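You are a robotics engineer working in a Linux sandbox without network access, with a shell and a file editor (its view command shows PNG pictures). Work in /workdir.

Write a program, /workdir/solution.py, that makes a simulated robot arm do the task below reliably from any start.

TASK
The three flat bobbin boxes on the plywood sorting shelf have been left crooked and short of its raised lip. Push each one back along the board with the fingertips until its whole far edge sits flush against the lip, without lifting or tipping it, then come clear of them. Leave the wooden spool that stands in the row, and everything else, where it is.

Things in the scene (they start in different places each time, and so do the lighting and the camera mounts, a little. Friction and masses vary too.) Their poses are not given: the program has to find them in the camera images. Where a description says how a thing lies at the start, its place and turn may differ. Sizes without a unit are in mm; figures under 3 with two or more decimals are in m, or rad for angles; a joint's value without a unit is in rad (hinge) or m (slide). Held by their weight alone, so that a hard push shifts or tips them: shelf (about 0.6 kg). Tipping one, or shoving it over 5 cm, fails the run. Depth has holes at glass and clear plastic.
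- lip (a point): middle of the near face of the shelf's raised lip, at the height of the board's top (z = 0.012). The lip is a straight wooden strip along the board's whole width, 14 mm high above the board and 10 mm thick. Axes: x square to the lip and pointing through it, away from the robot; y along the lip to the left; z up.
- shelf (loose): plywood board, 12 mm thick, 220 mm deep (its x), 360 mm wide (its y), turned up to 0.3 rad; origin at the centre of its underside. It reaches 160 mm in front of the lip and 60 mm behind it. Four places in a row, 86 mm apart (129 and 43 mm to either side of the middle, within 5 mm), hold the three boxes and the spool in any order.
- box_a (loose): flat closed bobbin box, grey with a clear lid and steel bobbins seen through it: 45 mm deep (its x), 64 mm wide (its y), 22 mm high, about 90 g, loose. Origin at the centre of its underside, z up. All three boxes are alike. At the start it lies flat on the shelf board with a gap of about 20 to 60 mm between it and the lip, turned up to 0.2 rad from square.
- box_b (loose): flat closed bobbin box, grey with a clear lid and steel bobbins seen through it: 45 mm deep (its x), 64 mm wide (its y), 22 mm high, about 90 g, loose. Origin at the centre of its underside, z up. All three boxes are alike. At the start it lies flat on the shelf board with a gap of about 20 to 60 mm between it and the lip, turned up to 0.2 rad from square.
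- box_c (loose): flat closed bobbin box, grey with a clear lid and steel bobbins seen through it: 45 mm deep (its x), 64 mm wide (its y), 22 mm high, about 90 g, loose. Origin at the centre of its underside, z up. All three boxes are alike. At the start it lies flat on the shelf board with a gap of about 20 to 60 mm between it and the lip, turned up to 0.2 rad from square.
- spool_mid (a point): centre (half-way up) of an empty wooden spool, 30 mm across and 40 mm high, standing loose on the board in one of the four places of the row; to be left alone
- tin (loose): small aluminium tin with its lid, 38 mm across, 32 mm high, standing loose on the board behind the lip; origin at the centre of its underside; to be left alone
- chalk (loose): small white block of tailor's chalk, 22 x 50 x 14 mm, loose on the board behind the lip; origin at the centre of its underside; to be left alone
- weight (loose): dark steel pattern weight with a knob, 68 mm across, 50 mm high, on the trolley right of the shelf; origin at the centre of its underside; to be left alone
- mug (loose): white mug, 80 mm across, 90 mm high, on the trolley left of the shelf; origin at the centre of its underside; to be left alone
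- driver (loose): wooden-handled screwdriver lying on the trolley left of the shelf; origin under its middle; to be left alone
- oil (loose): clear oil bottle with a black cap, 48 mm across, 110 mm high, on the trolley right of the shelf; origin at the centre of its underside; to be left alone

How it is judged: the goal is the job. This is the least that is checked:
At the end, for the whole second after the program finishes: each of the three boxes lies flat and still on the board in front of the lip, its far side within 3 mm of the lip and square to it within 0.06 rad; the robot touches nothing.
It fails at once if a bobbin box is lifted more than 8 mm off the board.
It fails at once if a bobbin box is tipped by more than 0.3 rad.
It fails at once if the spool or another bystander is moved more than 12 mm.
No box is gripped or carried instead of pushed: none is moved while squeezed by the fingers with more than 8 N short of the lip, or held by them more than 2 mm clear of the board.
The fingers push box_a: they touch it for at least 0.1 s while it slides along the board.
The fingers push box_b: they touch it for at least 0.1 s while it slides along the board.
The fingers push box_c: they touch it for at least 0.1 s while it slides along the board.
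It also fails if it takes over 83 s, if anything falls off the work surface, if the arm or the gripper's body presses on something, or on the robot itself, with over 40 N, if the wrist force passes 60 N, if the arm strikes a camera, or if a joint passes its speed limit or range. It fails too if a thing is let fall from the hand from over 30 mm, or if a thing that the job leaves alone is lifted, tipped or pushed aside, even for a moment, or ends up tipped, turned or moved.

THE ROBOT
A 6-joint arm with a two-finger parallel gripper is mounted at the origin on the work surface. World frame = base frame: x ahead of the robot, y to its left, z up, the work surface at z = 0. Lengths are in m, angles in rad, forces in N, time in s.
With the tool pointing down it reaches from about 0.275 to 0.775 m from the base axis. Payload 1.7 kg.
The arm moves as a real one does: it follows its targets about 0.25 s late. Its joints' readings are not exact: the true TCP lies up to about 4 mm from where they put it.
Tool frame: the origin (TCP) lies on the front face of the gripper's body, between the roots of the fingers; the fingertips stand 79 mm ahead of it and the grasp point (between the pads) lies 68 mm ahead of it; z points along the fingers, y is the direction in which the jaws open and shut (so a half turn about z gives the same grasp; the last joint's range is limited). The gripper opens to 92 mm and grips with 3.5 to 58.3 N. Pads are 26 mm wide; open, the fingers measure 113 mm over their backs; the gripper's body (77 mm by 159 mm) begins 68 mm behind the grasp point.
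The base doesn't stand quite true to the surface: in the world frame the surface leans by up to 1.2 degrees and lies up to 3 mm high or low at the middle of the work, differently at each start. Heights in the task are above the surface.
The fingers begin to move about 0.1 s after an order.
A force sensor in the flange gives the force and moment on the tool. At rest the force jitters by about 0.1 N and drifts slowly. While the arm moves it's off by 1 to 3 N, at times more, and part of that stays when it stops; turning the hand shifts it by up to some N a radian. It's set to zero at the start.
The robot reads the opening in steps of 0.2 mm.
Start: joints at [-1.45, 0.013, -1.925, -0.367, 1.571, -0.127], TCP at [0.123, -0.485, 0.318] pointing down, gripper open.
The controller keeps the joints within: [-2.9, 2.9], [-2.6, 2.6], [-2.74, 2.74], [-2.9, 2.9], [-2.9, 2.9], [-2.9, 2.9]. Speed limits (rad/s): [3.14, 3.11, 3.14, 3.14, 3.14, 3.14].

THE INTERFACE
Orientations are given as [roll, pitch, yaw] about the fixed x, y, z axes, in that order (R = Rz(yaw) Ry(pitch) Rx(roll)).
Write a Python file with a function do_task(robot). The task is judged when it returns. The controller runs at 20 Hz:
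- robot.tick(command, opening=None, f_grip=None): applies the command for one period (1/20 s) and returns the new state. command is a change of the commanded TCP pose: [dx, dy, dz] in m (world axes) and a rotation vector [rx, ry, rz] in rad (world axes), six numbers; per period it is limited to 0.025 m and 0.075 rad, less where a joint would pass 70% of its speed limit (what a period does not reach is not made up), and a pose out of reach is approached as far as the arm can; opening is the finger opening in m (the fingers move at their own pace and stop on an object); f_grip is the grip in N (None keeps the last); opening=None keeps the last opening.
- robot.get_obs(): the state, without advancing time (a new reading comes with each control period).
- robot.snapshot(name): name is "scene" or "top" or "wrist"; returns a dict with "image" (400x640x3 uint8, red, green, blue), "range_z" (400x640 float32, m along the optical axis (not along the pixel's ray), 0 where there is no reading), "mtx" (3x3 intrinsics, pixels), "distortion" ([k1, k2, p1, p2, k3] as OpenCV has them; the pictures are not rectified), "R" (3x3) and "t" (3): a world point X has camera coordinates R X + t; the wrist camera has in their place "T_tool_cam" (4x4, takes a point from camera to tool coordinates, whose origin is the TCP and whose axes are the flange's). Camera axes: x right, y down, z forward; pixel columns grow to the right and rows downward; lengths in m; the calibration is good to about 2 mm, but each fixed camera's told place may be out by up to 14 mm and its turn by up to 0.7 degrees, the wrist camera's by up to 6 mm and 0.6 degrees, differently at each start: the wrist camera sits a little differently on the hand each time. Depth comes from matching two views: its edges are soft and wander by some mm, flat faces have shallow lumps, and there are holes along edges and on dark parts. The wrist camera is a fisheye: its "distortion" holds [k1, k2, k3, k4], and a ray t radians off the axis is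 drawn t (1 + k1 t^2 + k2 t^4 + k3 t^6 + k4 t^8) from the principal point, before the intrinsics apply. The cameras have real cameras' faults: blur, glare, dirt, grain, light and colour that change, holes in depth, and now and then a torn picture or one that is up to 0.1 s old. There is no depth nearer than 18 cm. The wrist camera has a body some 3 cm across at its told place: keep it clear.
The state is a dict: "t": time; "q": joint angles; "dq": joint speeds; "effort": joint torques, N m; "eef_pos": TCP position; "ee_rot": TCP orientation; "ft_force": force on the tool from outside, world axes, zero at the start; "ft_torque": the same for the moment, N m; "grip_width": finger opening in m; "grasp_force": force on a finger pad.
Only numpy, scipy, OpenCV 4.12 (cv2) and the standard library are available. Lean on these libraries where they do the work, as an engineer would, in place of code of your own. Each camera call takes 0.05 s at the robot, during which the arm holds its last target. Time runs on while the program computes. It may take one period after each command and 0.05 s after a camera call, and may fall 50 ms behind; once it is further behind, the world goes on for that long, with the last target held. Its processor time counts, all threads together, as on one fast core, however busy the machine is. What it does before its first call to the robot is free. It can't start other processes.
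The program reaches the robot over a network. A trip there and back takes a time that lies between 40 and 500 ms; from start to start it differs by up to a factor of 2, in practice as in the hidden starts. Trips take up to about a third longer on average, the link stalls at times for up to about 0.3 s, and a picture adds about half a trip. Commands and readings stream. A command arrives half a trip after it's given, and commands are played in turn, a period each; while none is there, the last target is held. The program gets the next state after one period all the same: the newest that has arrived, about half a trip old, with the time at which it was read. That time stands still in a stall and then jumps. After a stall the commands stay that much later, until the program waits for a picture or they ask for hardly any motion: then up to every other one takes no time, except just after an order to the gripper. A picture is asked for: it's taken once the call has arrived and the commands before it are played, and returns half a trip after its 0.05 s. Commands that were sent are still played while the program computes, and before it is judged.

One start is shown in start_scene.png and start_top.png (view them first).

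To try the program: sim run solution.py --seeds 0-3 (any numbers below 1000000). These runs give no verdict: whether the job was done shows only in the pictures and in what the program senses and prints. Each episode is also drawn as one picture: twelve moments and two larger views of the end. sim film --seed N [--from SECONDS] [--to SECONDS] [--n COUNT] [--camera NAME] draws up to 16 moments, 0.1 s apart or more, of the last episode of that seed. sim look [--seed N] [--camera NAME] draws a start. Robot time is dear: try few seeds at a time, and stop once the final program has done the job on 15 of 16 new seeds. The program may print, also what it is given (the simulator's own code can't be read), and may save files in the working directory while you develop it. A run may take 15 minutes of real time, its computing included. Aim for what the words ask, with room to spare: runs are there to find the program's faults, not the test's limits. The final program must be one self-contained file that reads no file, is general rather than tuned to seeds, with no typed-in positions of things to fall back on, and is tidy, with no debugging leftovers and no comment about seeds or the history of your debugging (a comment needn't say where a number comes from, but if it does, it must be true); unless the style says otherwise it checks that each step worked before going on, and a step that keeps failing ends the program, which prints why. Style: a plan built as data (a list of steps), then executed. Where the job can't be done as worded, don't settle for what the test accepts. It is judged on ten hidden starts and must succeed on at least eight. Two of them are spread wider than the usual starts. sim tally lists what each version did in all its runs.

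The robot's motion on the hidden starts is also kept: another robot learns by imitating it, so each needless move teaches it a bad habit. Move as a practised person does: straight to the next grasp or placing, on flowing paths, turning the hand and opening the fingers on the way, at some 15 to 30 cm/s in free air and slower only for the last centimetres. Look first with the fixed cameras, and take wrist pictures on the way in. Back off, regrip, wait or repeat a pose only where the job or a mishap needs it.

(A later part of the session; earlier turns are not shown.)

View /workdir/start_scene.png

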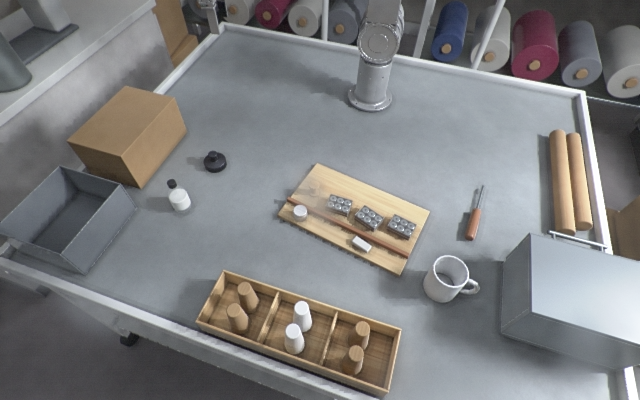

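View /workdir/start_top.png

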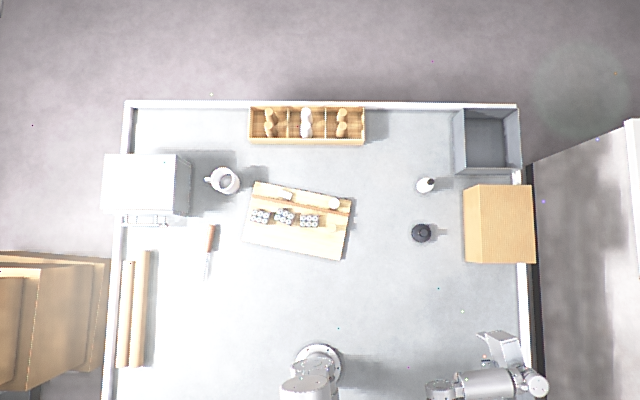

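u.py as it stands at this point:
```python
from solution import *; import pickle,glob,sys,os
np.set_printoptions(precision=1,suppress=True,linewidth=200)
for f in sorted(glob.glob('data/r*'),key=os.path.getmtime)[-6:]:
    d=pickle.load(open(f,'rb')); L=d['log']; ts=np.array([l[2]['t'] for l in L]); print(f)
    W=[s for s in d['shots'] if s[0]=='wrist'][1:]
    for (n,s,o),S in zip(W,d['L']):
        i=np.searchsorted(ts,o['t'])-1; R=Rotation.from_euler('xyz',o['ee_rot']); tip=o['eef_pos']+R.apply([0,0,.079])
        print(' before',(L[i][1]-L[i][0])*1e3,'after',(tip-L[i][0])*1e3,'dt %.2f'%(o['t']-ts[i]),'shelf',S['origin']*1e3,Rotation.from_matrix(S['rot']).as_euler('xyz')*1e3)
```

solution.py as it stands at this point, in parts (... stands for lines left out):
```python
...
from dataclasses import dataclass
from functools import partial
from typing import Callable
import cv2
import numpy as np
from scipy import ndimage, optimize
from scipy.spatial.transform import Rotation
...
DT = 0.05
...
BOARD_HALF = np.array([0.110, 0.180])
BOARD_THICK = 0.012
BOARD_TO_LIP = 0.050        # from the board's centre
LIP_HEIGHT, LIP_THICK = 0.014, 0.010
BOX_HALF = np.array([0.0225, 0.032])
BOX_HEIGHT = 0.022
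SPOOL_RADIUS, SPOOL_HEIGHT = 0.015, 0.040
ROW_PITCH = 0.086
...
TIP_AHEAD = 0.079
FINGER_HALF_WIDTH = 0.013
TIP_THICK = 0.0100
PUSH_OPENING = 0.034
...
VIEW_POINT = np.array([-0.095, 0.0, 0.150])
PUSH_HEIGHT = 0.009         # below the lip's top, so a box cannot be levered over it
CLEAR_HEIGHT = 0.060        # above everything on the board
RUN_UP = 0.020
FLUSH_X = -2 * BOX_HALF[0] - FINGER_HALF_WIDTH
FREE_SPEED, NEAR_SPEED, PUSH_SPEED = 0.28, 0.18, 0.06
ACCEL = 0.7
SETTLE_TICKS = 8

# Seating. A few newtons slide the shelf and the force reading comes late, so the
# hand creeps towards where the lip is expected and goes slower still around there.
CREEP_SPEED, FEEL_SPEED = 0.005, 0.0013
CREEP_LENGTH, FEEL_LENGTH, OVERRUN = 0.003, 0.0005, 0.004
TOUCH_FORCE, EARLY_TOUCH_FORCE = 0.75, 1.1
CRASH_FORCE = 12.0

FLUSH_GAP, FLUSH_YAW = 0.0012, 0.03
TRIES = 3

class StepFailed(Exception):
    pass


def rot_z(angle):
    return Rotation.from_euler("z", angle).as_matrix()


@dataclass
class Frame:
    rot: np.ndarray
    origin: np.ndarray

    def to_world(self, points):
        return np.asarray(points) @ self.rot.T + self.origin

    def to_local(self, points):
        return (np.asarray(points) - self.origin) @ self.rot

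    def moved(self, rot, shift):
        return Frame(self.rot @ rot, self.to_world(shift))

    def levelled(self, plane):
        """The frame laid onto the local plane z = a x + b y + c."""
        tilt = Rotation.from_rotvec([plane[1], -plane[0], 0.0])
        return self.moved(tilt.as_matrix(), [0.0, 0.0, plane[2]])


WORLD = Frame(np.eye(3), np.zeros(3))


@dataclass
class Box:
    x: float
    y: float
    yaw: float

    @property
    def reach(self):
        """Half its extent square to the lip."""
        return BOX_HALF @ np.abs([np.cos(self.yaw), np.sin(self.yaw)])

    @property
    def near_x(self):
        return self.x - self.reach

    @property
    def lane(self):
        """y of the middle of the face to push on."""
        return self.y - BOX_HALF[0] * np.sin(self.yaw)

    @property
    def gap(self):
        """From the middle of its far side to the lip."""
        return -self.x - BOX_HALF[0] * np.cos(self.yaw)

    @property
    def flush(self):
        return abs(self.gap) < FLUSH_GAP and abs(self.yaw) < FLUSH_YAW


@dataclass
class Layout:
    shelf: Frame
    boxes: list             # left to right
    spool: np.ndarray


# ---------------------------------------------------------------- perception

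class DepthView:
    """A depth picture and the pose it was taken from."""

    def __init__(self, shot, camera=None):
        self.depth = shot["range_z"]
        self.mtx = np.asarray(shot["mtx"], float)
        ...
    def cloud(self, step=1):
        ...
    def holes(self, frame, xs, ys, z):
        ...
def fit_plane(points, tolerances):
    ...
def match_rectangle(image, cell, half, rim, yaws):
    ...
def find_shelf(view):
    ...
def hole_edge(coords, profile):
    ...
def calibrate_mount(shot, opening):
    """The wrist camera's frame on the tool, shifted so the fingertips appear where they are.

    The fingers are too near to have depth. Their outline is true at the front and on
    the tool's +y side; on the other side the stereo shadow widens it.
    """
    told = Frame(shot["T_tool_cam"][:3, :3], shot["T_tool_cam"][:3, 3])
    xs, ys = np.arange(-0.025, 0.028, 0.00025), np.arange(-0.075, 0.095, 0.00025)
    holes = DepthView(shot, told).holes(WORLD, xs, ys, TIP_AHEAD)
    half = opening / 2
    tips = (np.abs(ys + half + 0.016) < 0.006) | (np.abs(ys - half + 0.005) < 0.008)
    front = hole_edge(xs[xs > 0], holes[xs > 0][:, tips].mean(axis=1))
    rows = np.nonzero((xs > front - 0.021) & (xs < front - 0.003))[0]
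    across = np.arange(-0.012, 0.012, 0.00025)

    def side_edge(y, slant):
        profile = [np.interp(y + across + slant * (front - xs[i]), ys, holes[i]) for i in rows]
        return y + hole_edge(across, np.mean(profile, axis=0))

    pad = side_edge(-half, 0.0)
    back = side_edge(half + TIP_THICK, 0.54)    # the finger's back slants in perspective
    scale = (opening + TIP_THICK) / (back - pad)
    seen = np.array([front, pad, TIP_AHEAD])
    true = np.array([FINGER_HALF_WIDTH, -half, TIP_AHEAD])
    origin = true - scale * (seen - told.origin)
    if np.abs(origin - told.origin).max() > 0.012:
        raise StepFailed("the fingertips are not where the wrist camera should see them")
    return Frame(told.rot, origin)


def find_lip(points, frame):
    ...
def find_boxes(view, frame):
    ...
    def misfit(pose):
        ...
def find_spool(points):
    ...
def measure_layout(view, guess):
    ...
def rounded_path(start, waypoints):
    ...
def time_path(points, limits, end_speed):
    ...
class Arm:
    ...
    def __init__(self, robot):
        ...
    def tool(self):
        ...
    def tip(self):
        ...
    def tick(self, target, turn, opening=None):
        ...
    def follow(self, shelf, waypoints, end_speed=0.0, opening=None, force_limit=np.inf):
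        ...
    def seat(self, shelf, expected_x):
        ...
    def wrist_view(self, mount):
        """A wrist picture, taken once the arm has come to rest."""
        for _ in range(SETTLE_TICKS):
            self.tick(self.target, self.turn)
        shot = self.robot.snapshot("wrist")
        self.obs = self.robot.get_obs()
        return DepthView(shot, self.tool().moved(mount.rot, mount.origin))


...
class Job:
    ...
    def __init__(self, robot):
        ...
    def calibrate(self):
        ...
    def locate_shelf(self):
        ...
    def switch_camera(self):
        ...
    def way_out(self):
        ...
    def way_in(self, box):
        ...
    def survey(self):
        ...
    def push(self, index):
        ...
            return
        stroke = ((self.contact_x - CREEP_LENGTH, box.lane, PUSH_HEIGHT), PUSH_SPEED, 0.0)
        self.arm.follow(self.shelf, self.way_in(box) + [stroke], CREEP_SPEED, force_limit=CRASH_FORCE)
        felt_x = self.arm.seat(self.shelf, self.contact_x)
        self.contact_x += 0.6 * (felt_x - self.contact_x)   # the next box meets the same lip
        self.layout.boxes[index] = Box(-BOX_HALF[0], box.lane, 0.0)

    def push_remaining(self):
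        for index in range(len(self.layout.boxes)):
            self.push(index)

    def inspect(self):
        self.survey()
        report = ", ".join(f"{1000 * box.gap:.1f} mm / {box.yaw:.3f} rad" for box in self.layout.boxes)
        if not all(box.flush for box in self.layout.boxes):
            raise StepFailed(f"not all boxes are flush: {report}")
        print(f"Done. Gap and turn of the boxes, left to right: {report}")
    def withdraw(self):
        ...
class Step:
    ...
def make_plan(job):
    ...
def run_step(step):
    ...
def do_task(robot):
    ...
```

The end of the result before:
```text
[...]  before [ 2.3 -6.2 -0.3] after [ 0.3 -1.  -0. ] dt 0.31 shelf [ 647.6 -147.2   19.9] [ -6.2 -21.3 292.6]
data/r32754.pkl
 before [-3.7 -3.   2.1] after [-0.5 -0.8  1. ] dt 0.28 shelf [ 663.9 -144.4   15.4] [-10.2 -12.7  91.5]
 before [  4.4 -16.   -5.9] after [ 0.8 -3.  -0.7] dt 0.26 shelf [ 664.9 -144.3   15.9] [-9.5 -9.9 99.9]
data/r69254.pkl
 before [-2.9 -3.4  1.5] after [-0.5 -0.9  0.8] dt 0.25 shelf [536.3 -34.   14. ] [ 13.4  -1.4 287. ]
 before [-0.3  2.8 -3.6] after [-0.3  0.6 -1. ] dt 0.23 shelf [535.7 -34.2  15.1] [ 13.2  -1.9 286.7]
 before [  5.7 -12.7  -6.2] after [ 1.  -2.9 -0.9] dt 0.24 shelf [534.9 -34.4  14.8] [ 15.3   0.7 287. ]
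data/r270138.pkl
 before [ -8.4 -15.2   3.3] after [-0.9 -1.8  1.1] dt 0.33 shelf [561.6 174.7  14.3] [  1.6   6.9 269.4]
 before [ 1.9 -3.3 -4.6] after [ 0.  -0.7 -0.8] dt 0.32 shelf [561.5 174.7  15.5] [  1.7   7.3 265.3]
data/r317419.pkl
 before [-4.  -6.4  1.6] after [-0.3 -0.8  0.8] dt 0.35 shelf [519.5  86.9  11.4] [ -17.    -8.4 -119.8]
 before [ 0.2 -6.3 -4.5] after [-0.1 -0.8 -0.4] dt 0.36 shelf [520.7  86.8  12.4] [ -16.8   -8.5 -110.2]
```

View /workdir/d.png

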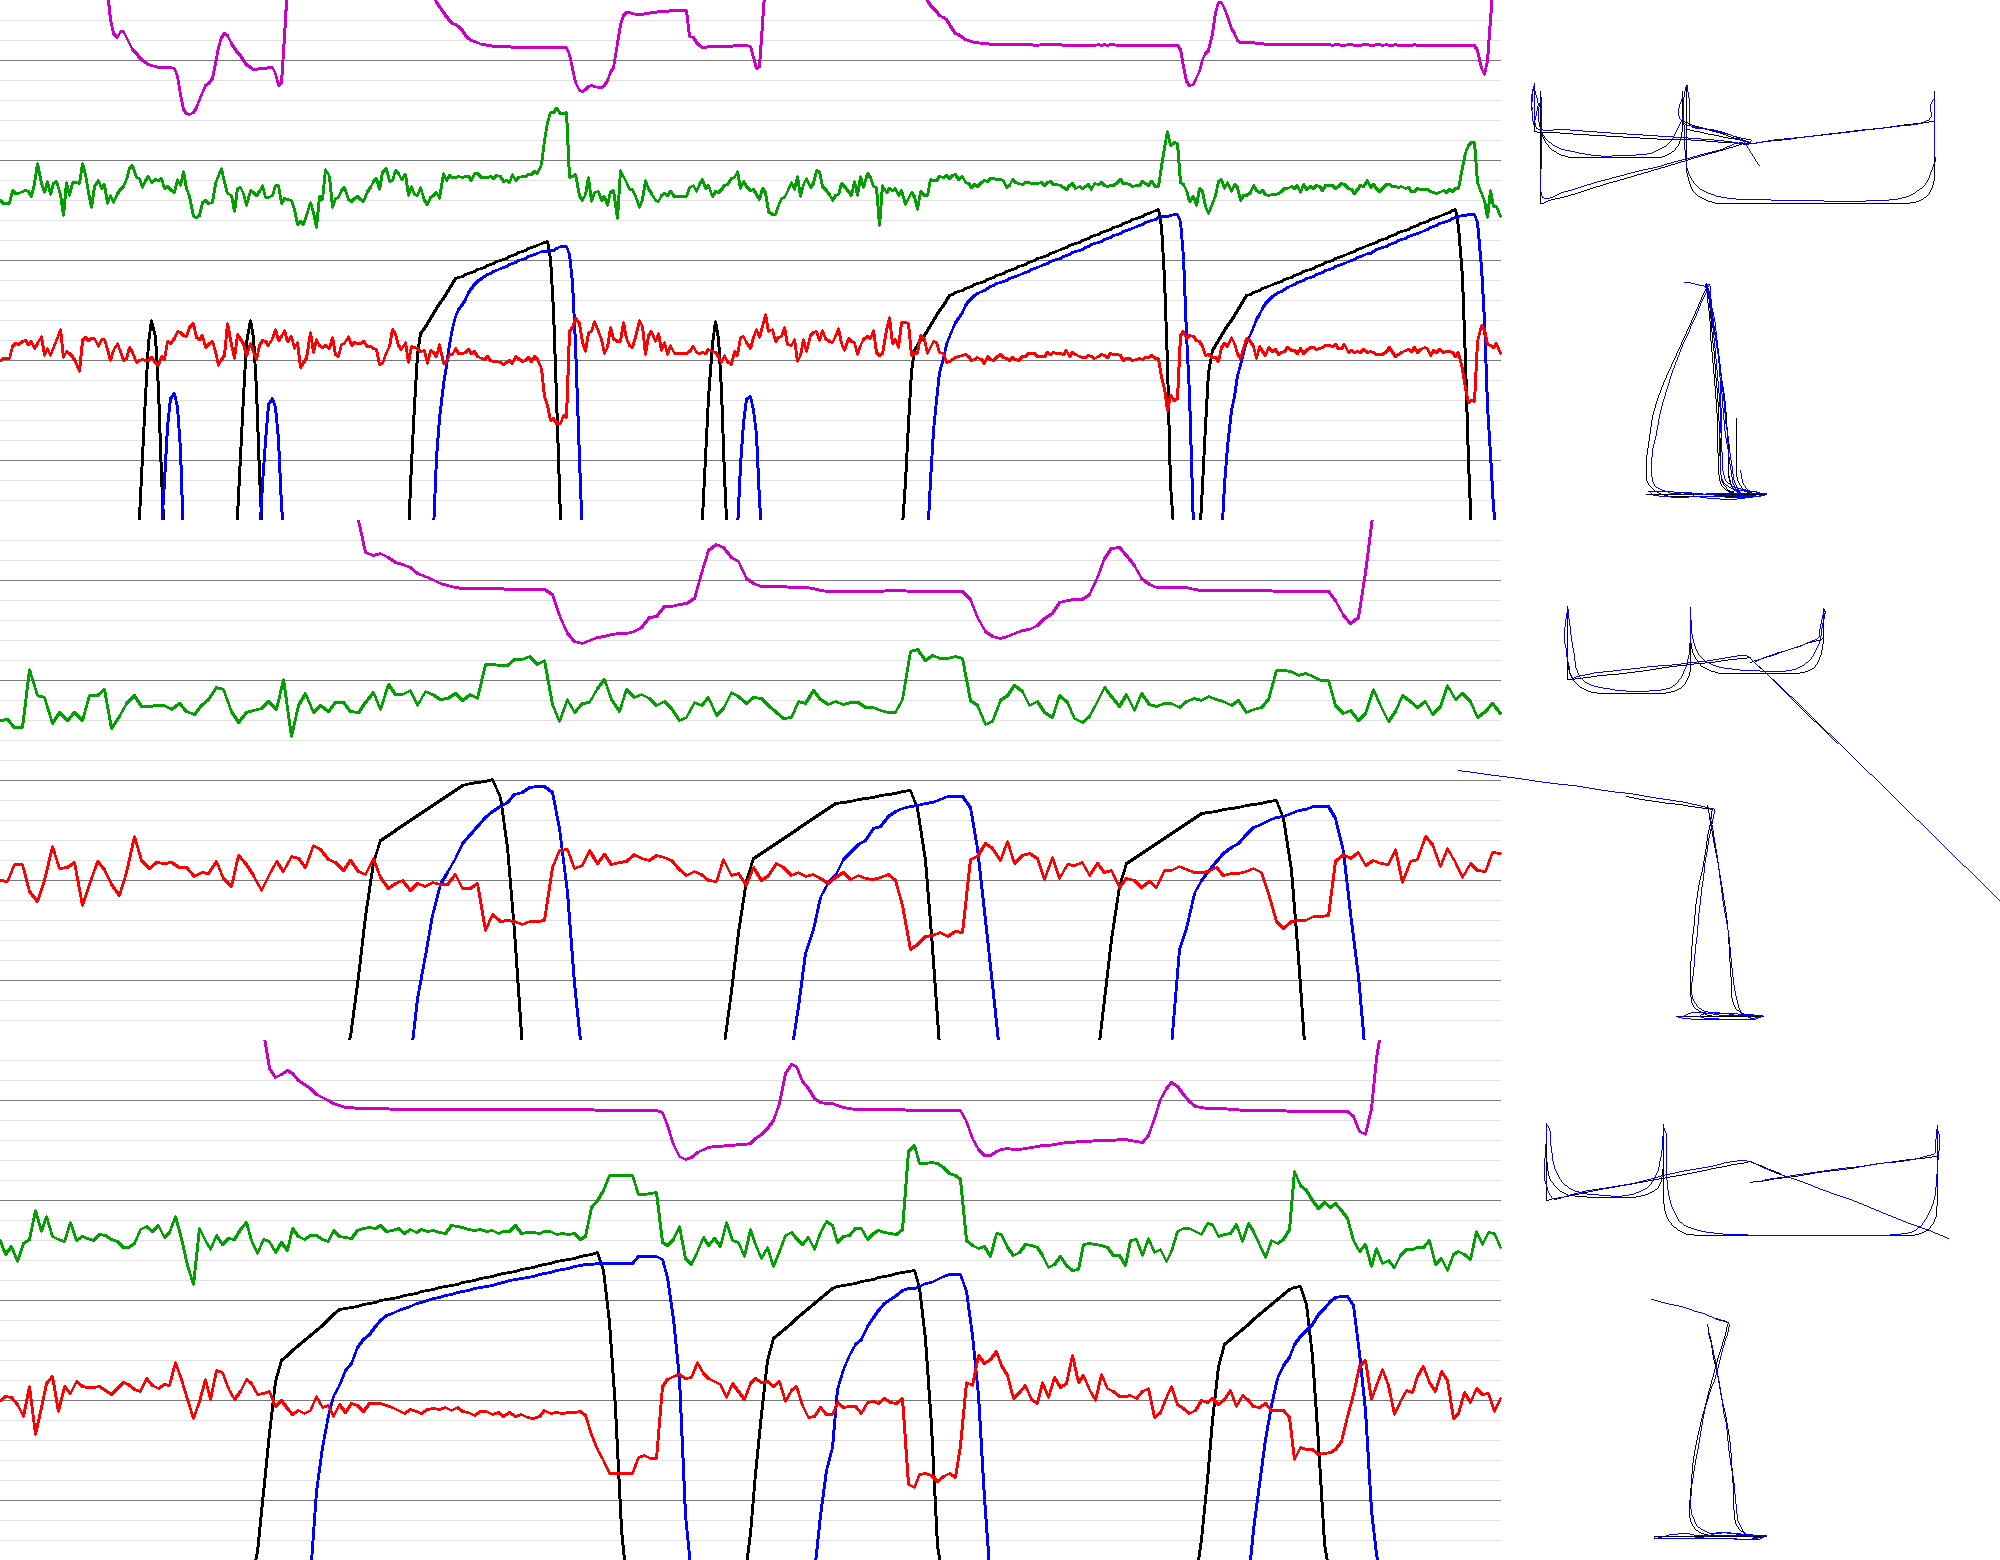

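```bash
cd /workdir; cat > v.py <<'E'
from solution import *; import pickle,glob,sys,os
np.set_printoptions(precision=1,suppress=True,linewidth=200)
for f in sorted(glob.glob('data/[er]*'),key=os.path.getmtime):
    d=pickle.load(open(f,'rb')); S=Frame(**(d['S'] if 'S' in d else d['L'][0])); L=[l[-3:] for l in d['log']]
    shot=d['wrist'] if 'wrist' in d else [s for s in d['shots'] if s[0]=='wrist'][0][1]
    m=calibrate_mount(shot,.0919); xs,ys=np.arange(.005,.022,.0001),np.arange(-.075,.095,.00025)
    h=DepthView(shot,m).holes(WORLD,xs,ys,TIP_AHEAD)
    a=hole_edge(xs,h[:,abs(ys+.060)<.011].mean(1)); b=hole_edge(xs,h[:,abs(ys-.044)<.011].mean(1))
    L=[l for i,l in enumerate(L) if i and l[2]['t']>L[i-1][2]['t']]
    P=np.array([S.to_local(l[1]) for l in L]); x=(P[:,0]-FLUSH_X)*1e3; F=-np.array([l[2]['ft_force']@S.rot[:,0] for l in L])
    r=np.array([F[i]-np.median(F[i-13:i-3]) if i>14 else 0 for i in range(len(F))])
    lab,n=ndimage.label((x>-3)&(P[:,2]<.02)); out=[]
    for k in range(1,n+1):
        I=np.nonzero(lab==k)[0]; c=I[np.argmax(r[I]>1.0)]; out.append((round(P[c,1]*1e3),round(float(x[c]),1)))
    print('roll mrad %.1f'%((a-b)/.104*1e3),(m.origin-shot['T_tool_cam'][:3,3])*1e3,out)
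E
python3 v.py
```

```text
roll mrad -4.8 [-0.6 -1.3  6.1] [(131, -0.2), (53, 0.8), (-37, 0.2)]
roll mrad -1.9 [-1.2  0.3 -4.1] [(55, 0.6), (-31, 0.8), (-122, 1.5)]
roll mrad 8.7 [-4.8 -1.3 -0.8] [(142, 0.2), (-27, 0.1), (-125, 1.8)]
roll mrad 4.8 [ 5.2 -1.2 -2.8] [(57, -0.2), (-29, 0.1), (-115, 0.5)]
roll mrad 3.8 [-3.   3.6 -2.8] [(117, -0.6), (-55, -1.8), (-148, -1.2)]
roll mrad -1.9 [-4.7  1.   2. ] [(125, 0.7), (-40, -1.4), (-130, 0.1)]
roll mrad -5.8 [ 3.4 -0.2 -2.8] [(42, 0.4), (143, 2.2), (143, 2.2)]
roll mrad 3.8 [-1.6  1.7 -2.4] [(122, -1.9), (39, -1.4), (-49, -2.0)]
roll mrad -9.6 [3.  0.3 3.5] [(135, 1.8), (58, 0.6), (-125, -2.2)]
```

```bash
cd /workdir; python3 - <<'E'
s=open('solution.py').read()
def rep(a,b):
    global s
    assert a in s,a
    s=s.replace(a,b)
rep('''    tips = (np.abs(ys + half + 0.016) < 0.006) | (np.abs(ys - half + 0.005) < 0.008)
    front = hole_edge(xs[xs > 0], holes[xs > 0][:, tips].mean(axis=1))
''','''    fronts = [hole_edge(xs[xs > 0], holes[xs > 0][:, np.abs(ys - y) < 0.009].mean(axis=1))
              for y in (-half - 0.017, half - 0.005)]
    front = np.mean(fronts)
    roll = rot_z(np.clip((fronts[1] - fronts[0]) / (opening + TIP_THICK), -0.012, 0.012))
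''')
rep('''    seen = np.array([front, pad, TIP_AHEAD])
    true = np.array([FINGER_HALF_WIDTH, -half, TIP_AHEAD])
    origin = true - scale * (seen - told.origin)
''','''    seen = np.array([front, (pad + back) / 2, TIP_AHEAD])
    true = np.array([FINGER_HALF_WIDTH, TIP_THICK / 2, TIP_AHEAD])
    origin = true - scale * roll @ (seen - told.origin)
''')
rep('return Frame(told.rot, origin)','return Frame(roll @ told.rot, origin)')
rep("on the tool, shifted so the","on the tool, corrected so the")
rep('SETTLE_TICKS = 8\n','SETTLE_ERROR, SETTLE_TICKS = 0.004, 40\n')
rep('''            self.tick(self.target, self.turn)
        shot =''','''            if np.linalg.norm(self.tip() - self.target) < SETTLE_ERROR:
                break
            self.tick(self.target, self.turn)
        else:
            raise StepFailed("the arm did not reach the view point")
        shot =''')
rep('0.003, 0.0005, 0.004','0.003, 0.0005, 0.006')
rep('''    def push_remaining(self):
        for index in range(len(self.layout.boxes)):
            self.push(index)

''','')
s=s[:s.index('@dataclass\nclass Step:')]+'''@dataclass
class Step:
    name: str
    action: Callable
    recovery: tuple = ()        # steps to run before another try


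def make_plan(job):
    survey = Step("measure the shelf", job.survey)
    pushes = tuple(Step(f"push the {side} box", partial(job.push, index), (survey,))
                   for index, side in enumerate(("left", "middle", "right")))
    return [
        Step("locate the shelf", job.locate_shelf, (Step("switch camera", job.switch_camera),)),
        Step("calibrate the wrist camera", job.calibrate),
        survey,
        *pushes,
        Step("come clear and inspect", job.inspect, pushes),
    ]


def execute(steps):
    """Run steps in order; returns the one that kept failing, or None."""
    for step in steps:
        for attempt in range(1, TRIES + 1):
            try:
                step.action()
                break
            except StepFailed as failure:
                print(f"Could not {step.name} (try {attempt} of {TRIES}): {failure}")
            if failed := (step if attempt == TRIES else execute(step.recovery)):
                return failed
    return None


def do_task(robot):
    job = Job(robot)
    if failed := execute(make_plan(job)):
        job.withdraw()
        print(f"Stopped: could not {failed.name}.")
'''
open('solution.py','w').write(s)
E
python3 v.py
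cat solution.py harness.txt > probe.py; sim run probe.py --seeds 29
cat >> probe.py <<'E'
_se=Arm.seat; _n=[0]
def _seat(s,sh,e):
    _n[0]+=1
    if _n[0]==1: return e
    if _n[0]==2: raise StepFailed('injected')
    if _n[0]==4: return e
    return _se(s,sh,e)
Arm.seat=_seat
E
sim run probe.py --seeds 35; python3 u.py | tail -9; sim tally | tail -3
```

```text
roll mrad 1.0 [-0.7 -1.   6.1] [(131, -0.2), (53, 0.8), (-37, 0.2)]
roll mrad -1.9 [-1.2  0.3 -4.1] [(55, 0.6), (-31, 0.8), (-122, 1.5)]
roll mrad -1.9 [-4.7 -1.8 -1.2] [(142, 0.2), (-27, 0.1), (-125, 1.8)]
roll mrad -2.9 [ 5.2 -1.7 -2.8] [(57, -0.2), (-29, 0.1), (-115, 0.5)]
roll mrad -1.0 [-2.9  3.3 -2.8] [(117, -0.6), (-55, -1.8), (-148, -1.2)]
roll mrad -1.9 [-4.7  1.   2. ] [(125, 0.7), (-40, -1.4), (-130, 0.1)]
roll mrad 0.0 [ 3.3  0.2 -2.8] [(42, 0.4), (143, 2.2), (143, 2.2)]
roll mrad -1.0 [-1.5  1.3 -2.4] [(122, -1.9), (39, -1.4), (-49, -2.0)]
roll mrad -1.9 [2.6 0.9 3.9] [(135, 1.8), (58, 0.6), (-125, -2.2)]
seed 29: ran (18.17 s, 0.3 s of it while the program computed)
  peaks (forces smoothed over 0.04 s; joint_speed as a share of its limit): {'wrist_N': 6.7, 'joint_speed': 0.26}
  printed:
    layout [-12.8  -0.   -0.3] [(27.3, 136, 0.05), (23.0, 54, -0.12), (50.9, -126, -0.05)] [-75.8 -37.9]
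    seat exp 0.0 got 1.3 cmd 1.8 t 8.3
    seat exp 0.8 got 0.6 cmd 1.4 t 11.1
    seat exp 0.7 got -0.8 cmd 0.8 t 14.5
    layout [ 1.3 -0.   0.8] [(-0.2, 134, -0.0), (-0.0, 55, 0.0), (-0.1, -128, -0.0)] [-75.8 -37. ]
    Done. Gap and turn of the boxes, left to right: -0.2 mm / -0.003 rad, -0.0 mm / 0.002 rad, -0.1 mm / -0.003 rad
seed 29 drawn, picture: /workdir/pics/film_15_29.png
1 run
seed 35: ran (27.81 s, 0.49 s of it while the program computed)
  peaks (forces smoothed over 0.04 s; joint_speed as a share of its limit): {'wrist_N': 5.54, 'joint_speed': 0.31}
  printed:
    layout [ 3.6 -0.   2.2] [(53.9, 146, -0.14), (22.6, 58, 0.16), (51.9, -117, -0.18)] [-50.  -21.7]
    seat exp 0.0 got 0.0 cmd -3.0 t 5.8
    Could not push the middle box (try 1 of 3): injected
    layout [-0.6 -0.   1. ] [(8.0, 148, -0.01), (7.0, 52, 0.0), (52.0, -118, -0.18)] [-49.9 -22.5]
    seat exp 0.0 got 0.8 cmd 1.2 t 12.2
    seat exp 0.5 got 0.5 cmd -2.5 t 14.9
    layout [ 0.1  0.  -0.1] [(7.7, 150, 0.0), (-0.0, 54, 0.0), (5.3, -112, 0.0)] [-50.  -21.3]
    Could not come clear and inspect (try 1 of 3): not all boxes are flush: 7.7 mm / 0.002 rad, -0.0 mm / 0.002 rad, 5.3 mm / 0.002 rad
    seat exp 0.0 got 2.0 cmd 2.5 t 21.3
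    seat exp 1.2 got -0.5 cmd 1.1 t 24.4
    layout [ 0.8  0.  -0.3] [(-0.0, 149, -0.0), (-0.2, 54, -0.0), (-0.1, -112, -0.0)] [-49.9 -21.4]
    Done. Gap and turn of the boxes, left to right: -0.0 mm / -0.002 rad, -0.2 mm / -0.004 rad, -0.1 mm / -0.002 rad
seed 35 drawn, picture: /workdir/pics/film_16_35.png
1 run
 before [ 0.2 -6.3 -4.5] after [-0.1 -0.8 -0.4] dt 0.36 shelf [520.7  86.8  12.4] [ -16.8   -8.5 -110.2]
data/r644229.pkl
 before [-1.9 -3.1  1.2] after [-0.1 -0.5  0.7] dt 0.34 shelf [519.3  86.9  11.7] [ -16.8   -8.2 -126.8]
 before [-0.1 -2.9 -2.1] after [-0.  -0.5  0. ] dt 0.36 shelf [520.6  86.8  12.6] [ -16.6   -9.3 -121.5]
data/r943353.pkl
 before [-1.9 -2.2  1.2] after [-0.2 -0.5  0.7] dt 0.30 shelf [539.2 -43.2  14.2] [ 13.5  -1.4 282.1]
 before [-0.4  2.1 -2.5] after [-0.2  0.5 -0.6] dt 0.22 shelf [538.6 -43.4  15.2] [ 13.   -2.2 281.6]
 before [ 1.2 -3.4 -0.9] after [ 0.2 -0.7 -0.1] dt 0.28 shelf [538.7 -43.3  15.1] [ 13.3  -1.9 282.3]
 before [ 1.1 -2.8 -0.7] after [ 0.2 -0.8 -0.1] dt 0.23 shelf [539.4 -43.1  14.8] [ 13.4  -1.5 286.9]
version 7, probe.py: 1 runs, on seeds 29; peak wrist force 7 N, highest fall 0 mm, largest shift of a thing to be left alone 2 mm
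version 8, probe.py: 1 runs, on seeds 35; peak wrist force 6 N, highest fall 0 mm, largest shift of a thing to be left alone 2 mm
The program as it stands hasn't run.
```

```bash
cd /workdir; sed -i 's/    recovery: tuple = ()        # steps/    recovery: tuple = ()    # steps/' solution.py; sed -n 18,62p solution.py; sed -n '/^class Arm/,$p' solution.py; sim run solution.py --seeds 100-103; sim tally | tail -2
```

```text
from scipy.spatial.transform import Rotation

cv2.setNumThreads(1)

DT = 0.05

# Things
BOARD_HALF = np.array([0.110, 0.180])
BOARD_THICK = 0.012
BOARD_TO_LIP = 0.050        # from the board's centre
LIP_HEIGHT, LIP_THICK = 0.014, 0.010
BOX_HALF = np.array([0.0225, 0.032])
BOX_HEIGHT = 0.022
SPOOL_RADIUS, SPOOL_HEIGHT = 0.015, 0.040
ROW_PITCH = 0.086

# Hand
TIP_AHEAD = 0.079
FINGER_HALF_WIDTH = 0.013
TIP_THICK = 0.0100
PUSH_OPENING = 0.034

# Motion; positions are those of the point midway between the fingertips
VIEW_POINT = np.array([-0.095, 0.0, 0.150])
PUSH_HEIGHT = 0.009         # below the lip's top, so a box cannot be levered over it
CLEAR_HEIGHT = 0.060        # above everything on the board
RUN_UP = 0.020
FLUSH_X = -2 * BOX_HALF[0] - FINGER_HALF_WIDTH
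FREE_SPEED, NEAR_SPEED, PUSH_SPEED = 0.28, 0.18, 0.06
ACCEL = 0.7
SETTLE_ERROR, SETTLE_TICKS = 0.004, 40

# Seating. A few newtons slide the shelf and the force reading comes late, so the
# hand creeps towards where the lip is expected and goes slower still around there.
CREEP_SPEED, FEEL_SPEED = 0.005, 0.0013
CREEP_LENGTH, FEEL_LENGTH, OVERRUN = 0.003, 0.0005, 0.006
TOUCH_FORCE, EARLY_TOUCH_FORCE = 0.75, 1.1
CRASH_FORCE = 12.0

FLUSH_GAP, FLUSH_YAW = 0.0012, 0.03
TRIES = 3


class StepFailed(Exception):
    pass
class Arm:
    """Keeps the commanded pose of the fingertips and streams paths to the robot."""

    def __init__(self, robot):
        self.robot = robot
        self.obs = robot.get_obs()
        self.turn = Rotation.from_euler("xyz", self.obs["ee_rot"])
        self.target = self.tip()
        self.forces = [self.obs["ft_force"]]    # one per new reading

    def tool(self):
        return Frame(Rotation.from_euler("xyz", self.obs["ee_rot"]).as_matrix(), self.obs["eef_pos"])

    def tip(self):
        return self.tool().to_world([0.0, 0.0, TIP_AHEAD])

    def tick(self, target, turn, opening=None):
        reach = np.array([0.0, 0.0, TIP_AHEAD])
        shift = (target - turn.apply(reach)) - (self.target - self.turn.apply(reach))
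        obs = self.robot.tick(np.r_[shift, (turn * self.turn.inv()).as_rotvec()], opening=opening)
        if obs["t"] > self.obs["t"]:
            self.forces.append(obs["ft_force"])
        self.obs, self.target, self.turn = obs, target, turn

    def follow(self, shelf, waypoints, end_speed=0.0, opening=None, force_limit=np.inf):
        """Flow through waypoints of the shelf frame, squaring the hand to it on the way."""
        path = time_path(*rounded_path(shelf.to_local(self.target), waypoints), end_speed)
        first, rest_force = self.turn, self.forces[-1]
        square = Rotation.from_matrix(shelf.rot @ np.diag([1.0, -1.0, -1.0]))
        swing = (square * first.inv()).as_rotvec()
        for i, point in enumerate(path, 1):
            u = min(1.0, i / (0.8 * len(path)))
            turn = Rotation.from_rotvec(swing * u * u * (3 - 2 * u)) * first
            self.tick(shelf.to_world(point), turn, opening if i == 1 else None)
            if np.linalg.norm(self.forces[-1] - rest_force) > force_limit:
                raise StepFailed("the hand ran into something")

    def seat(self, shelf, expected_x):
        """Creep on until the push force steps up; returns the fingertips' x there."""
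        forward = shelf.rot[:, 0]
        while (ahead := shelf.to_local(self.target)[0] - expected_x) < OVERRUN:
            speed = CREEP_SPEED if ahead < -FEEL_LENGTH else FEEL_SPEED
            self.tick(self.target + forward * speed * DT, self.turn)
            x = shelf.to_local(self.tip())[0]
            load = -np.array(self.forces[-18:]) @ forward
            rise = load[-2:].min() - np.median(load[:-4])
            # The reading is rougher while the arm is still slowing down.
            threshold = TOUCH_FORCE if x > expected_x - 0.002 else EARLY_TOUCH_FORCE
            if x > expected_x - 2 * CREEP_LENGTH and rise > threshold:
                return x
        raise StepFailed("the box was not felt to meet the lip")

    def wrist_view(self, mount):
        """A wrist picture, taken once the arm has come to rest."""
        for _ in range(SETTLE_TICKS):
            if np.linalg.norm(self.tip() - self.target) < SETTLE_ERROR:
                break
            self.tick(self.target, self.turn)
        else:
            raise StepFailed("the arm did not reach the view point")
        shot = self.robot.snapshot("wrist")
        self.obs = self.robot.get_obs()
        return DepthView(shot, self.tool().moved(mount.rot, mount.origin))


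# ------------------------------------------------------------------- the job

class Job:
    """The steps' actions and what they know; each raises StepFailed if it did not work."""

    def __init__(self, robot):
        self.robot = robot
        self.arm = Arm(robot)
        self.cameras = ["scene", "top"]
        self.mount = self.shelf = self.layout = None
        self.contact_x = FLUSH_X

    def calibrate(self):
        self.mount = calibrate_mount(self.robot.snapshot("wrist"), self.arm.obs["grip_width"])

    def locate_shelf(self):
        self.shelf = find_shelf(DepthView(self.robot.snapshot(self.cameras[0])))

    def switch_camera(self):
        self.cameras.reverse()

    def way_out(self):
        """Waypoints that back the fingers off a box and lift them, if they are down."""
        if self.shelf is None:
            return []
        x, y, z = self.shelf.to_local(self.arm.target)
        if z > CLEAR_HEIGHT:
            return []
        return [((x - RUN_UP, y, z), NEAR_SPEED, 0.016), ((x - RUN_UP, y, CLEAR_HEIGHT), FREE_SPEED, 0.05)]

    def way_in(self, box):
        """Waypoints to the start of a box's lane: from above, or round behind the row."""
        _, y, z = self.shelf.to_local(self.arm.target)
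        behind = box.near_x - FINGER_HALF_WIDTH - RUN_UP
        if z > CLEAR_HEIGHT:
            first = ((behind, box.lane, CLEAR_HEIGHT), FREE_SPEED, 0.06)
        else:
            row = [(other.near_x, other.y) for other in self.layout.boxes]
            row.append((self.layout.spool[0] - SPOOL_RADIUS, self.layout.spool[1]))
            low, high = sorted([y, box.lane])
            behind = min([behind] + [near_x - FINGER_HALF_WIDTH - RUN_UP for near_x, place in row
                                     if low + ROW_PITCH / 2 < place < high - ROW_PITCH / 2])
            first = ((behind, y, PUSH_HEIGHT), NEAR_SPEED, 0.025)
        return [first, ((behind, box.lane, PUSH_HEIGHT), NEAR_SPEED, RUN_UP)]

    def survey(self):
        """Go to the view point, setting the fingers on the way, and measure the shelf."""
        if np.linalg.norm(self.shelf.to_local(self.arm.target) - VIEW_POINT) > 0.001:
            self.arm.follow(self.shelf, self.way_out() + [(VIEW_POINT, FREE_SPEED, 0.0)],
                            opening=PUSH_OPENING)
        self.layout = measure_layout(self.arm.wrist_view(self.mount), self.shelf)
        self.shelf, self.contact_x = self.layout.shelf, FLUSH_X

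    def push(self, index):
        box = self.layout.boxes[index]
        if box.flush:
            return
        stroke = ((self.contact_x - CREEP_LENGTH, box.lane, PUSH_HEIGHT), PUSH_SPEED, 0.0)
        self.arm.follow(self.shelf, self.way_in(box) + [stroke], CREEP_SPEED, force_limit=CRASH_FORCE)
        felt_x = self.arm.seat(self.shelf, self.contact_x)
        self.contact_x += 0.6 * (felt_x - self.contact_x)   # the next box meets the same lip
        self.layout.boxes[index] = Box(-BOX_HALF[0], box.lane, 0.0)

    def inspect(self):
        self.survey()
        report = ", ".join(f"{1000 * box.gap:.1f} mm / {box.yaw:.3f} rad" for box in self.layout.boxes)
        if not all(box.flush for box in self.layout.boxes):
            raise StepFailed(f"not all boxes are flush: {report}")
        print(f"Done. Gap and turn of the boxes, left to right: {report}")

    def withdraw(self):
        if waypoints := self.way_out():
            self.arm.follow(self.shelf, waypoints)


@dataclass
class Step:
    name: str
    action: Callable
    recovery: tuple = ()    # steps to run before another try


def make_plan(job):
    survey = Step("measure the shelf", job.survey)
    pushes = tuple(Step(f"push the {side} box", partial(job.push, index), (survey,))
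                   for index, side in enumerate(("left", "middle", "right")))
    return [
        Step("locate the shelf", job.locate_shelf, (Step("switch camera", job.switch_camera),)),
        Step("calibrate the wrist camera", job.calibrate),
        survey,
        *pushes,
        Step("come clear and inspect", job.inspect, pushes),
    ]


def execute(steps):
    """Run steps in order; returns the one that kept failing, or None."""
    for step in steps:
        for attempt in range(1, TRIES + 1):
            try:
                step.action()
                break
            except StepFailed as failure:
                print(f"Could not {step.name} (try {attempt} of {TRIES}): {failure}")
            if failed := (step if attempt == TRIES else execute(step.recovery)):
                return failed
    return None


def do_task(robot):
    job = Job(robot)
    if failed := execute(make_plan(job)):
        job.withdraw()
        print(f"Stopped: could not {failed.name}.")
seed 100: ran (17.49 s, 0.29 s of it while the program computed)
  peaks (forces smoothed over 0.04 s; joint_speed as a share of its limit): {'wrist_N': 3.03, 'joint_speed': 0.21}
  printed:
    Done. Gap and turn of the boxes, left to right: -0.0 mm / 0.004 rad, 0.0 mm / -0.004 rad, -0.2 mm / 0.003 rad
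seed 101: ran (17.56 s, 0.28 s of it while the program computed)
  peaks (forces smoothed over 0.04 s; joint_speed as a share of its limit): {'wrist_N': 3.22, 'joint_speed': 0.25}
  printed:
    Done. Gap and turn of the boxes, left to right: 0.1 mm / -0.001 rad, 0.1 mm / 0.001 rad, -0.0 mm / 0.002 rad
seed 102: ran (17.85 s, 0.26 s of it while the program computed)
  peaks (forces smoothed over 0.04 s; joint_speed as a share of its limit): {'wrist_N': 3.95, 'joint_speed': 0.21}
  printed:
    Done. Gap and turn of the boxes, left to right: -0.1 mm / 0.002 rad, 0.0 mm / 0.015 rad, 0.1 mm / -0.002 rad
seed 103: ran (17.87 s, 0.33 s of it while the program computed)
  peaks (forces smoothed over 0.04 s; joint_speed as a share of its limit): {'wrist_N': 4.83, 'joint_speed': 0.34}
  printed:
    Done. Gap and turn of the boxes, left to right: -0.0 mm / 0.007 rad, 0.0 mm / 0.008 rad, 0.2 mm / 0.003 rad
seed 100 drawn, picture: /workdir/pics/film_20_100.png
seed 101 drawn, picture: /workdir/pics/film_20_101.png
seed 102 drawn, picture: /workdir/pics/film_20_102.png
seed 103 drawn, picture: /workdir/pics/film_20_103.png
4 run
version 8, probe.py: 1 runs, on seeds 35; peak wrist force 6 N, highest fall 0 mm, largest shift of a thing to be left alone 2 mm
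version 9, solution.py as it stands: 4 runs, on seeds 100-103; peak wrist force 5 N, highest fall 0 mm, largest shift of a thing to be left alone 2 mm
```

```bash
cd /workdir; sim run solution.py --seeds 104-109 | grep -v drawn; sim tally | tail -1
```

```text
seed 104: ran (17.28 s, 0.25 s of it while the program computed)
  peaks (forces smoothed over 0.04 s; joint_speed as a share of its limit): {'wrist_N': 4.07, 'joint_speed': 0.24}
  printed:
    Done. Gap and turn of the boxes, left to right: -0.0 mm / 0.004 rad, 0.1 mm / 0.005 rad, -0.0 mm / -0.005 rad
seed 105: ran (18.74 s, 0.2 s of it while the program computed)
  peaks (forces smoothed over 0.04 s; joint_speed as a share of its limit): {'wrist_N': 3.39, 'joint_speed': 0.23}
  printed:
    Done. Gap and turn of the boxes, left to right: -0.0 mm / 0.003 rad, 0.1 mm / 0.000 rad, 0.1 mm / -0.002 rad
seed 106: ran (17.84 s, 0.25 s of it while the program computed)
  peaks (forces smoothed over 0.04 s; joint_speed as a share of its limit): {'wrist_N': 4.02, 'joint_speed': 0.21}
  printed:
    Done. Gap and turn of the boxes, left to right: 0.0 mm / 0.007 rad, 0.0 mm / -0.017 rad, 0.1 mm / -0.002 rad
seed 107: ran (18.42 s, 0.26 s of it while the program computed)
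  peaks (forces smoothed over 0.04 s; joint_speed as a share of its limit): {'wrist_N': 3.86, 'joint_speed': 0.26}
  printed:
    Done. Gap and turn of the boxes, left to right: 0.1 mm / 0.006 rad, 0.0 mm / 0.013 rad, 0.1 mm / -0.002 rad
seed 108: ran (17.68 s, 0.25 s of it while the program computed)
  peaks (forces smoothed over 0.04 s; joint_speed as a share of its limit): {'wrist_N': 3.62, 'joint_speed': 0.28}
  printed:
    Done. Gap and turn of the boxes, left to right: 0.1 mm / -0.002 rad, 0.3 mm / 0.004 rad, 0.1 mm / 0.004 rad
seed 109: ran (16.77 s, 0.23 s of it while the program computed)
  peaks (forces smoothed over 0.04 s; joint_speed as a share of its limit): {'wrist_N': 4.19, 'joint_speed': 0.28}
  printed:
    Done. Gap and turn of the boxes, left to right: 0.1 mm / -0.004 rad, -0.2 mm / 0.004 rad, -0.1 mm / 0.016 rad
6 run
version 9, solution.py as it stands: 10 runs, on seeds 100-109; peak wrist force 5 N, highest fall 0 mm, largest shift of a thing to be left alone 3 mm
```

```bash
cd /workdir; sim run solution.py --seeds 110-115 | grep -v drawn; sim tally | tail -1; python3 -c "
import cv2,glob,numpy as np
im=[]
for s in range(100,116):
    a=cv2.imread(glob.glob(f'pics/film_*_{s}.png')[0])[675:1000,:600].copy(); cv2.putText(a,str(s),(5,315),0,.8,(0,0,255),2); im.append(a)
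cv2.imwrite('m.png',np.vstack([np.hstack(im[i:i+4]) for i in range(0,16,4)]))"
```

View /workdir/m.png

```text
seed 110: ran (18.27 s, 0.31 s of it while the program computed)
  peaks (forces smoothed over 0.04 s; joint_speed as a share of its limit): {'wrist_N': 3.98, 'joint_speed': 0.22}
  printed:
    Done. Gap and turn of the boxes, left to right: -0.1 mm / 0.004 rad, -0.0 mm / 0.006 rad, -0.0 mm / -0.009 rad
seed 111: ran (17.72 s, 0.17 s of it while the program computed)
  peaks (forces smoothed over 0.04 s; joint_speed as a share of its limit): {'wrist_N': 3.73, 'joint_speed': 0.2}
  printed:
    Done. Gap and turn of the boxes, left to right: -0.1 mm / 0.001 rad, -0.0 mm / 0.003 rad, -0.1 mm / 0.001 rad
seed 112: ran (17.21 s, 0.3 s of it while the program computed)
  peaks (forces smoothed over 0.04 s; joint_speed as a share of its limit): {'wrist_N': 5.92, 'joint_speed': 0.27}
  printed:
    Done. Gap and turn of the boxes, left to right: -0.2 mm / 0.000 rad, -0.0 mm / 0.011 rad, 0.2 mm / 0.004 rad
seed 113: ran (17.93 s, 0.24 s of it while the program computed)
  peaks (forces smoothed over 0.04 s; joint_speed as a share of its limit): {'wrist_N': 3.73, 'joint_speed': 0.19}
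  printed:
    Done. Gap and turn of the boxes, left to right: -0.0 mm / 0.003 rad, 0.1 mm / 0.001 rad, -0.2 mm / 0.004 rad
seed 114: ran (16.82 s, 0.17 s of it while the program computed)
  peaks (forces smoothed over 0.04 s; joint_speed as a share of its limit): {'wrist_N': 3.59, 'joint_speed': 0.2}
  printed:
    Done. Gap and turn of the boxes, left to right: 0.2 mm / 0.001 rad, 0.0 mm / -0.005 rad, -0.1 mm / 0.006 rad
seed 115: ran (18.31 s, 0.27 s of it while the program computed)
  peaks (forces smoothed over 0.04 s; joint_speed as a share of its limit): {'wrist_N': 3.52, 'joint_speed': 0.21}
  printed:
    Done. Gap and turn of the boxes, left to right: 0.1 mm / -0.000 rad, 0.2 mm / 0.001 rad, 0.0 mm / -0.004 rad
6 run
version 9, solution.py as it stands: 16 runs, on seeds 100-115; peak wrist force 6 N, highest fall 0 mm, largest shift of a thing to be left alone 3 mm
```

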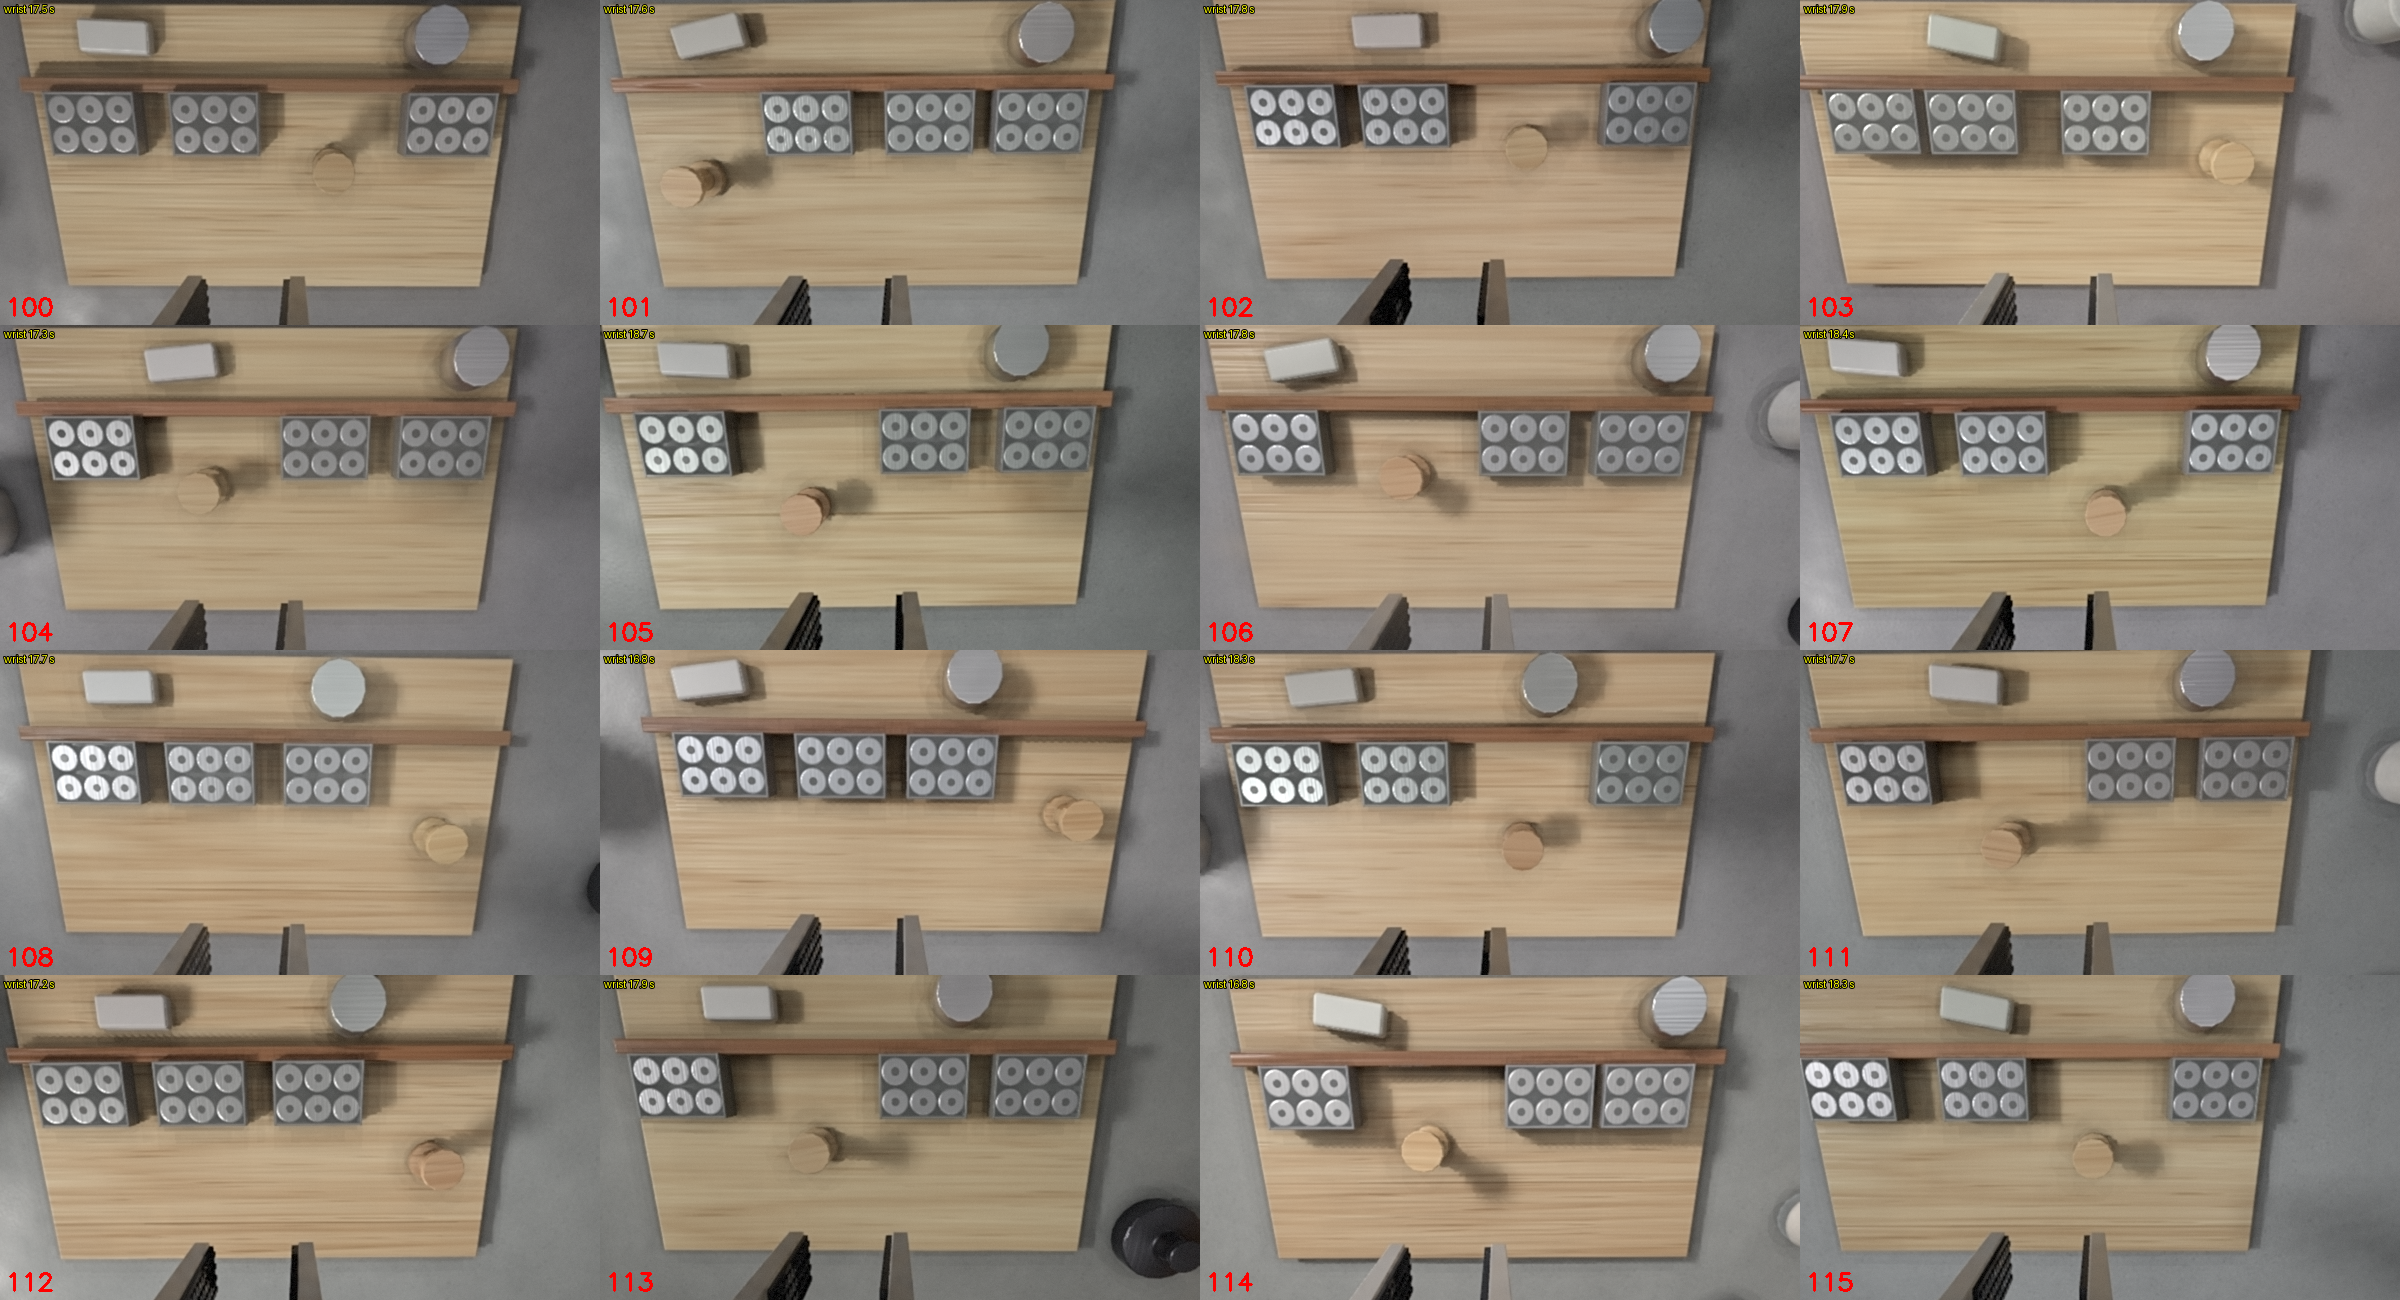

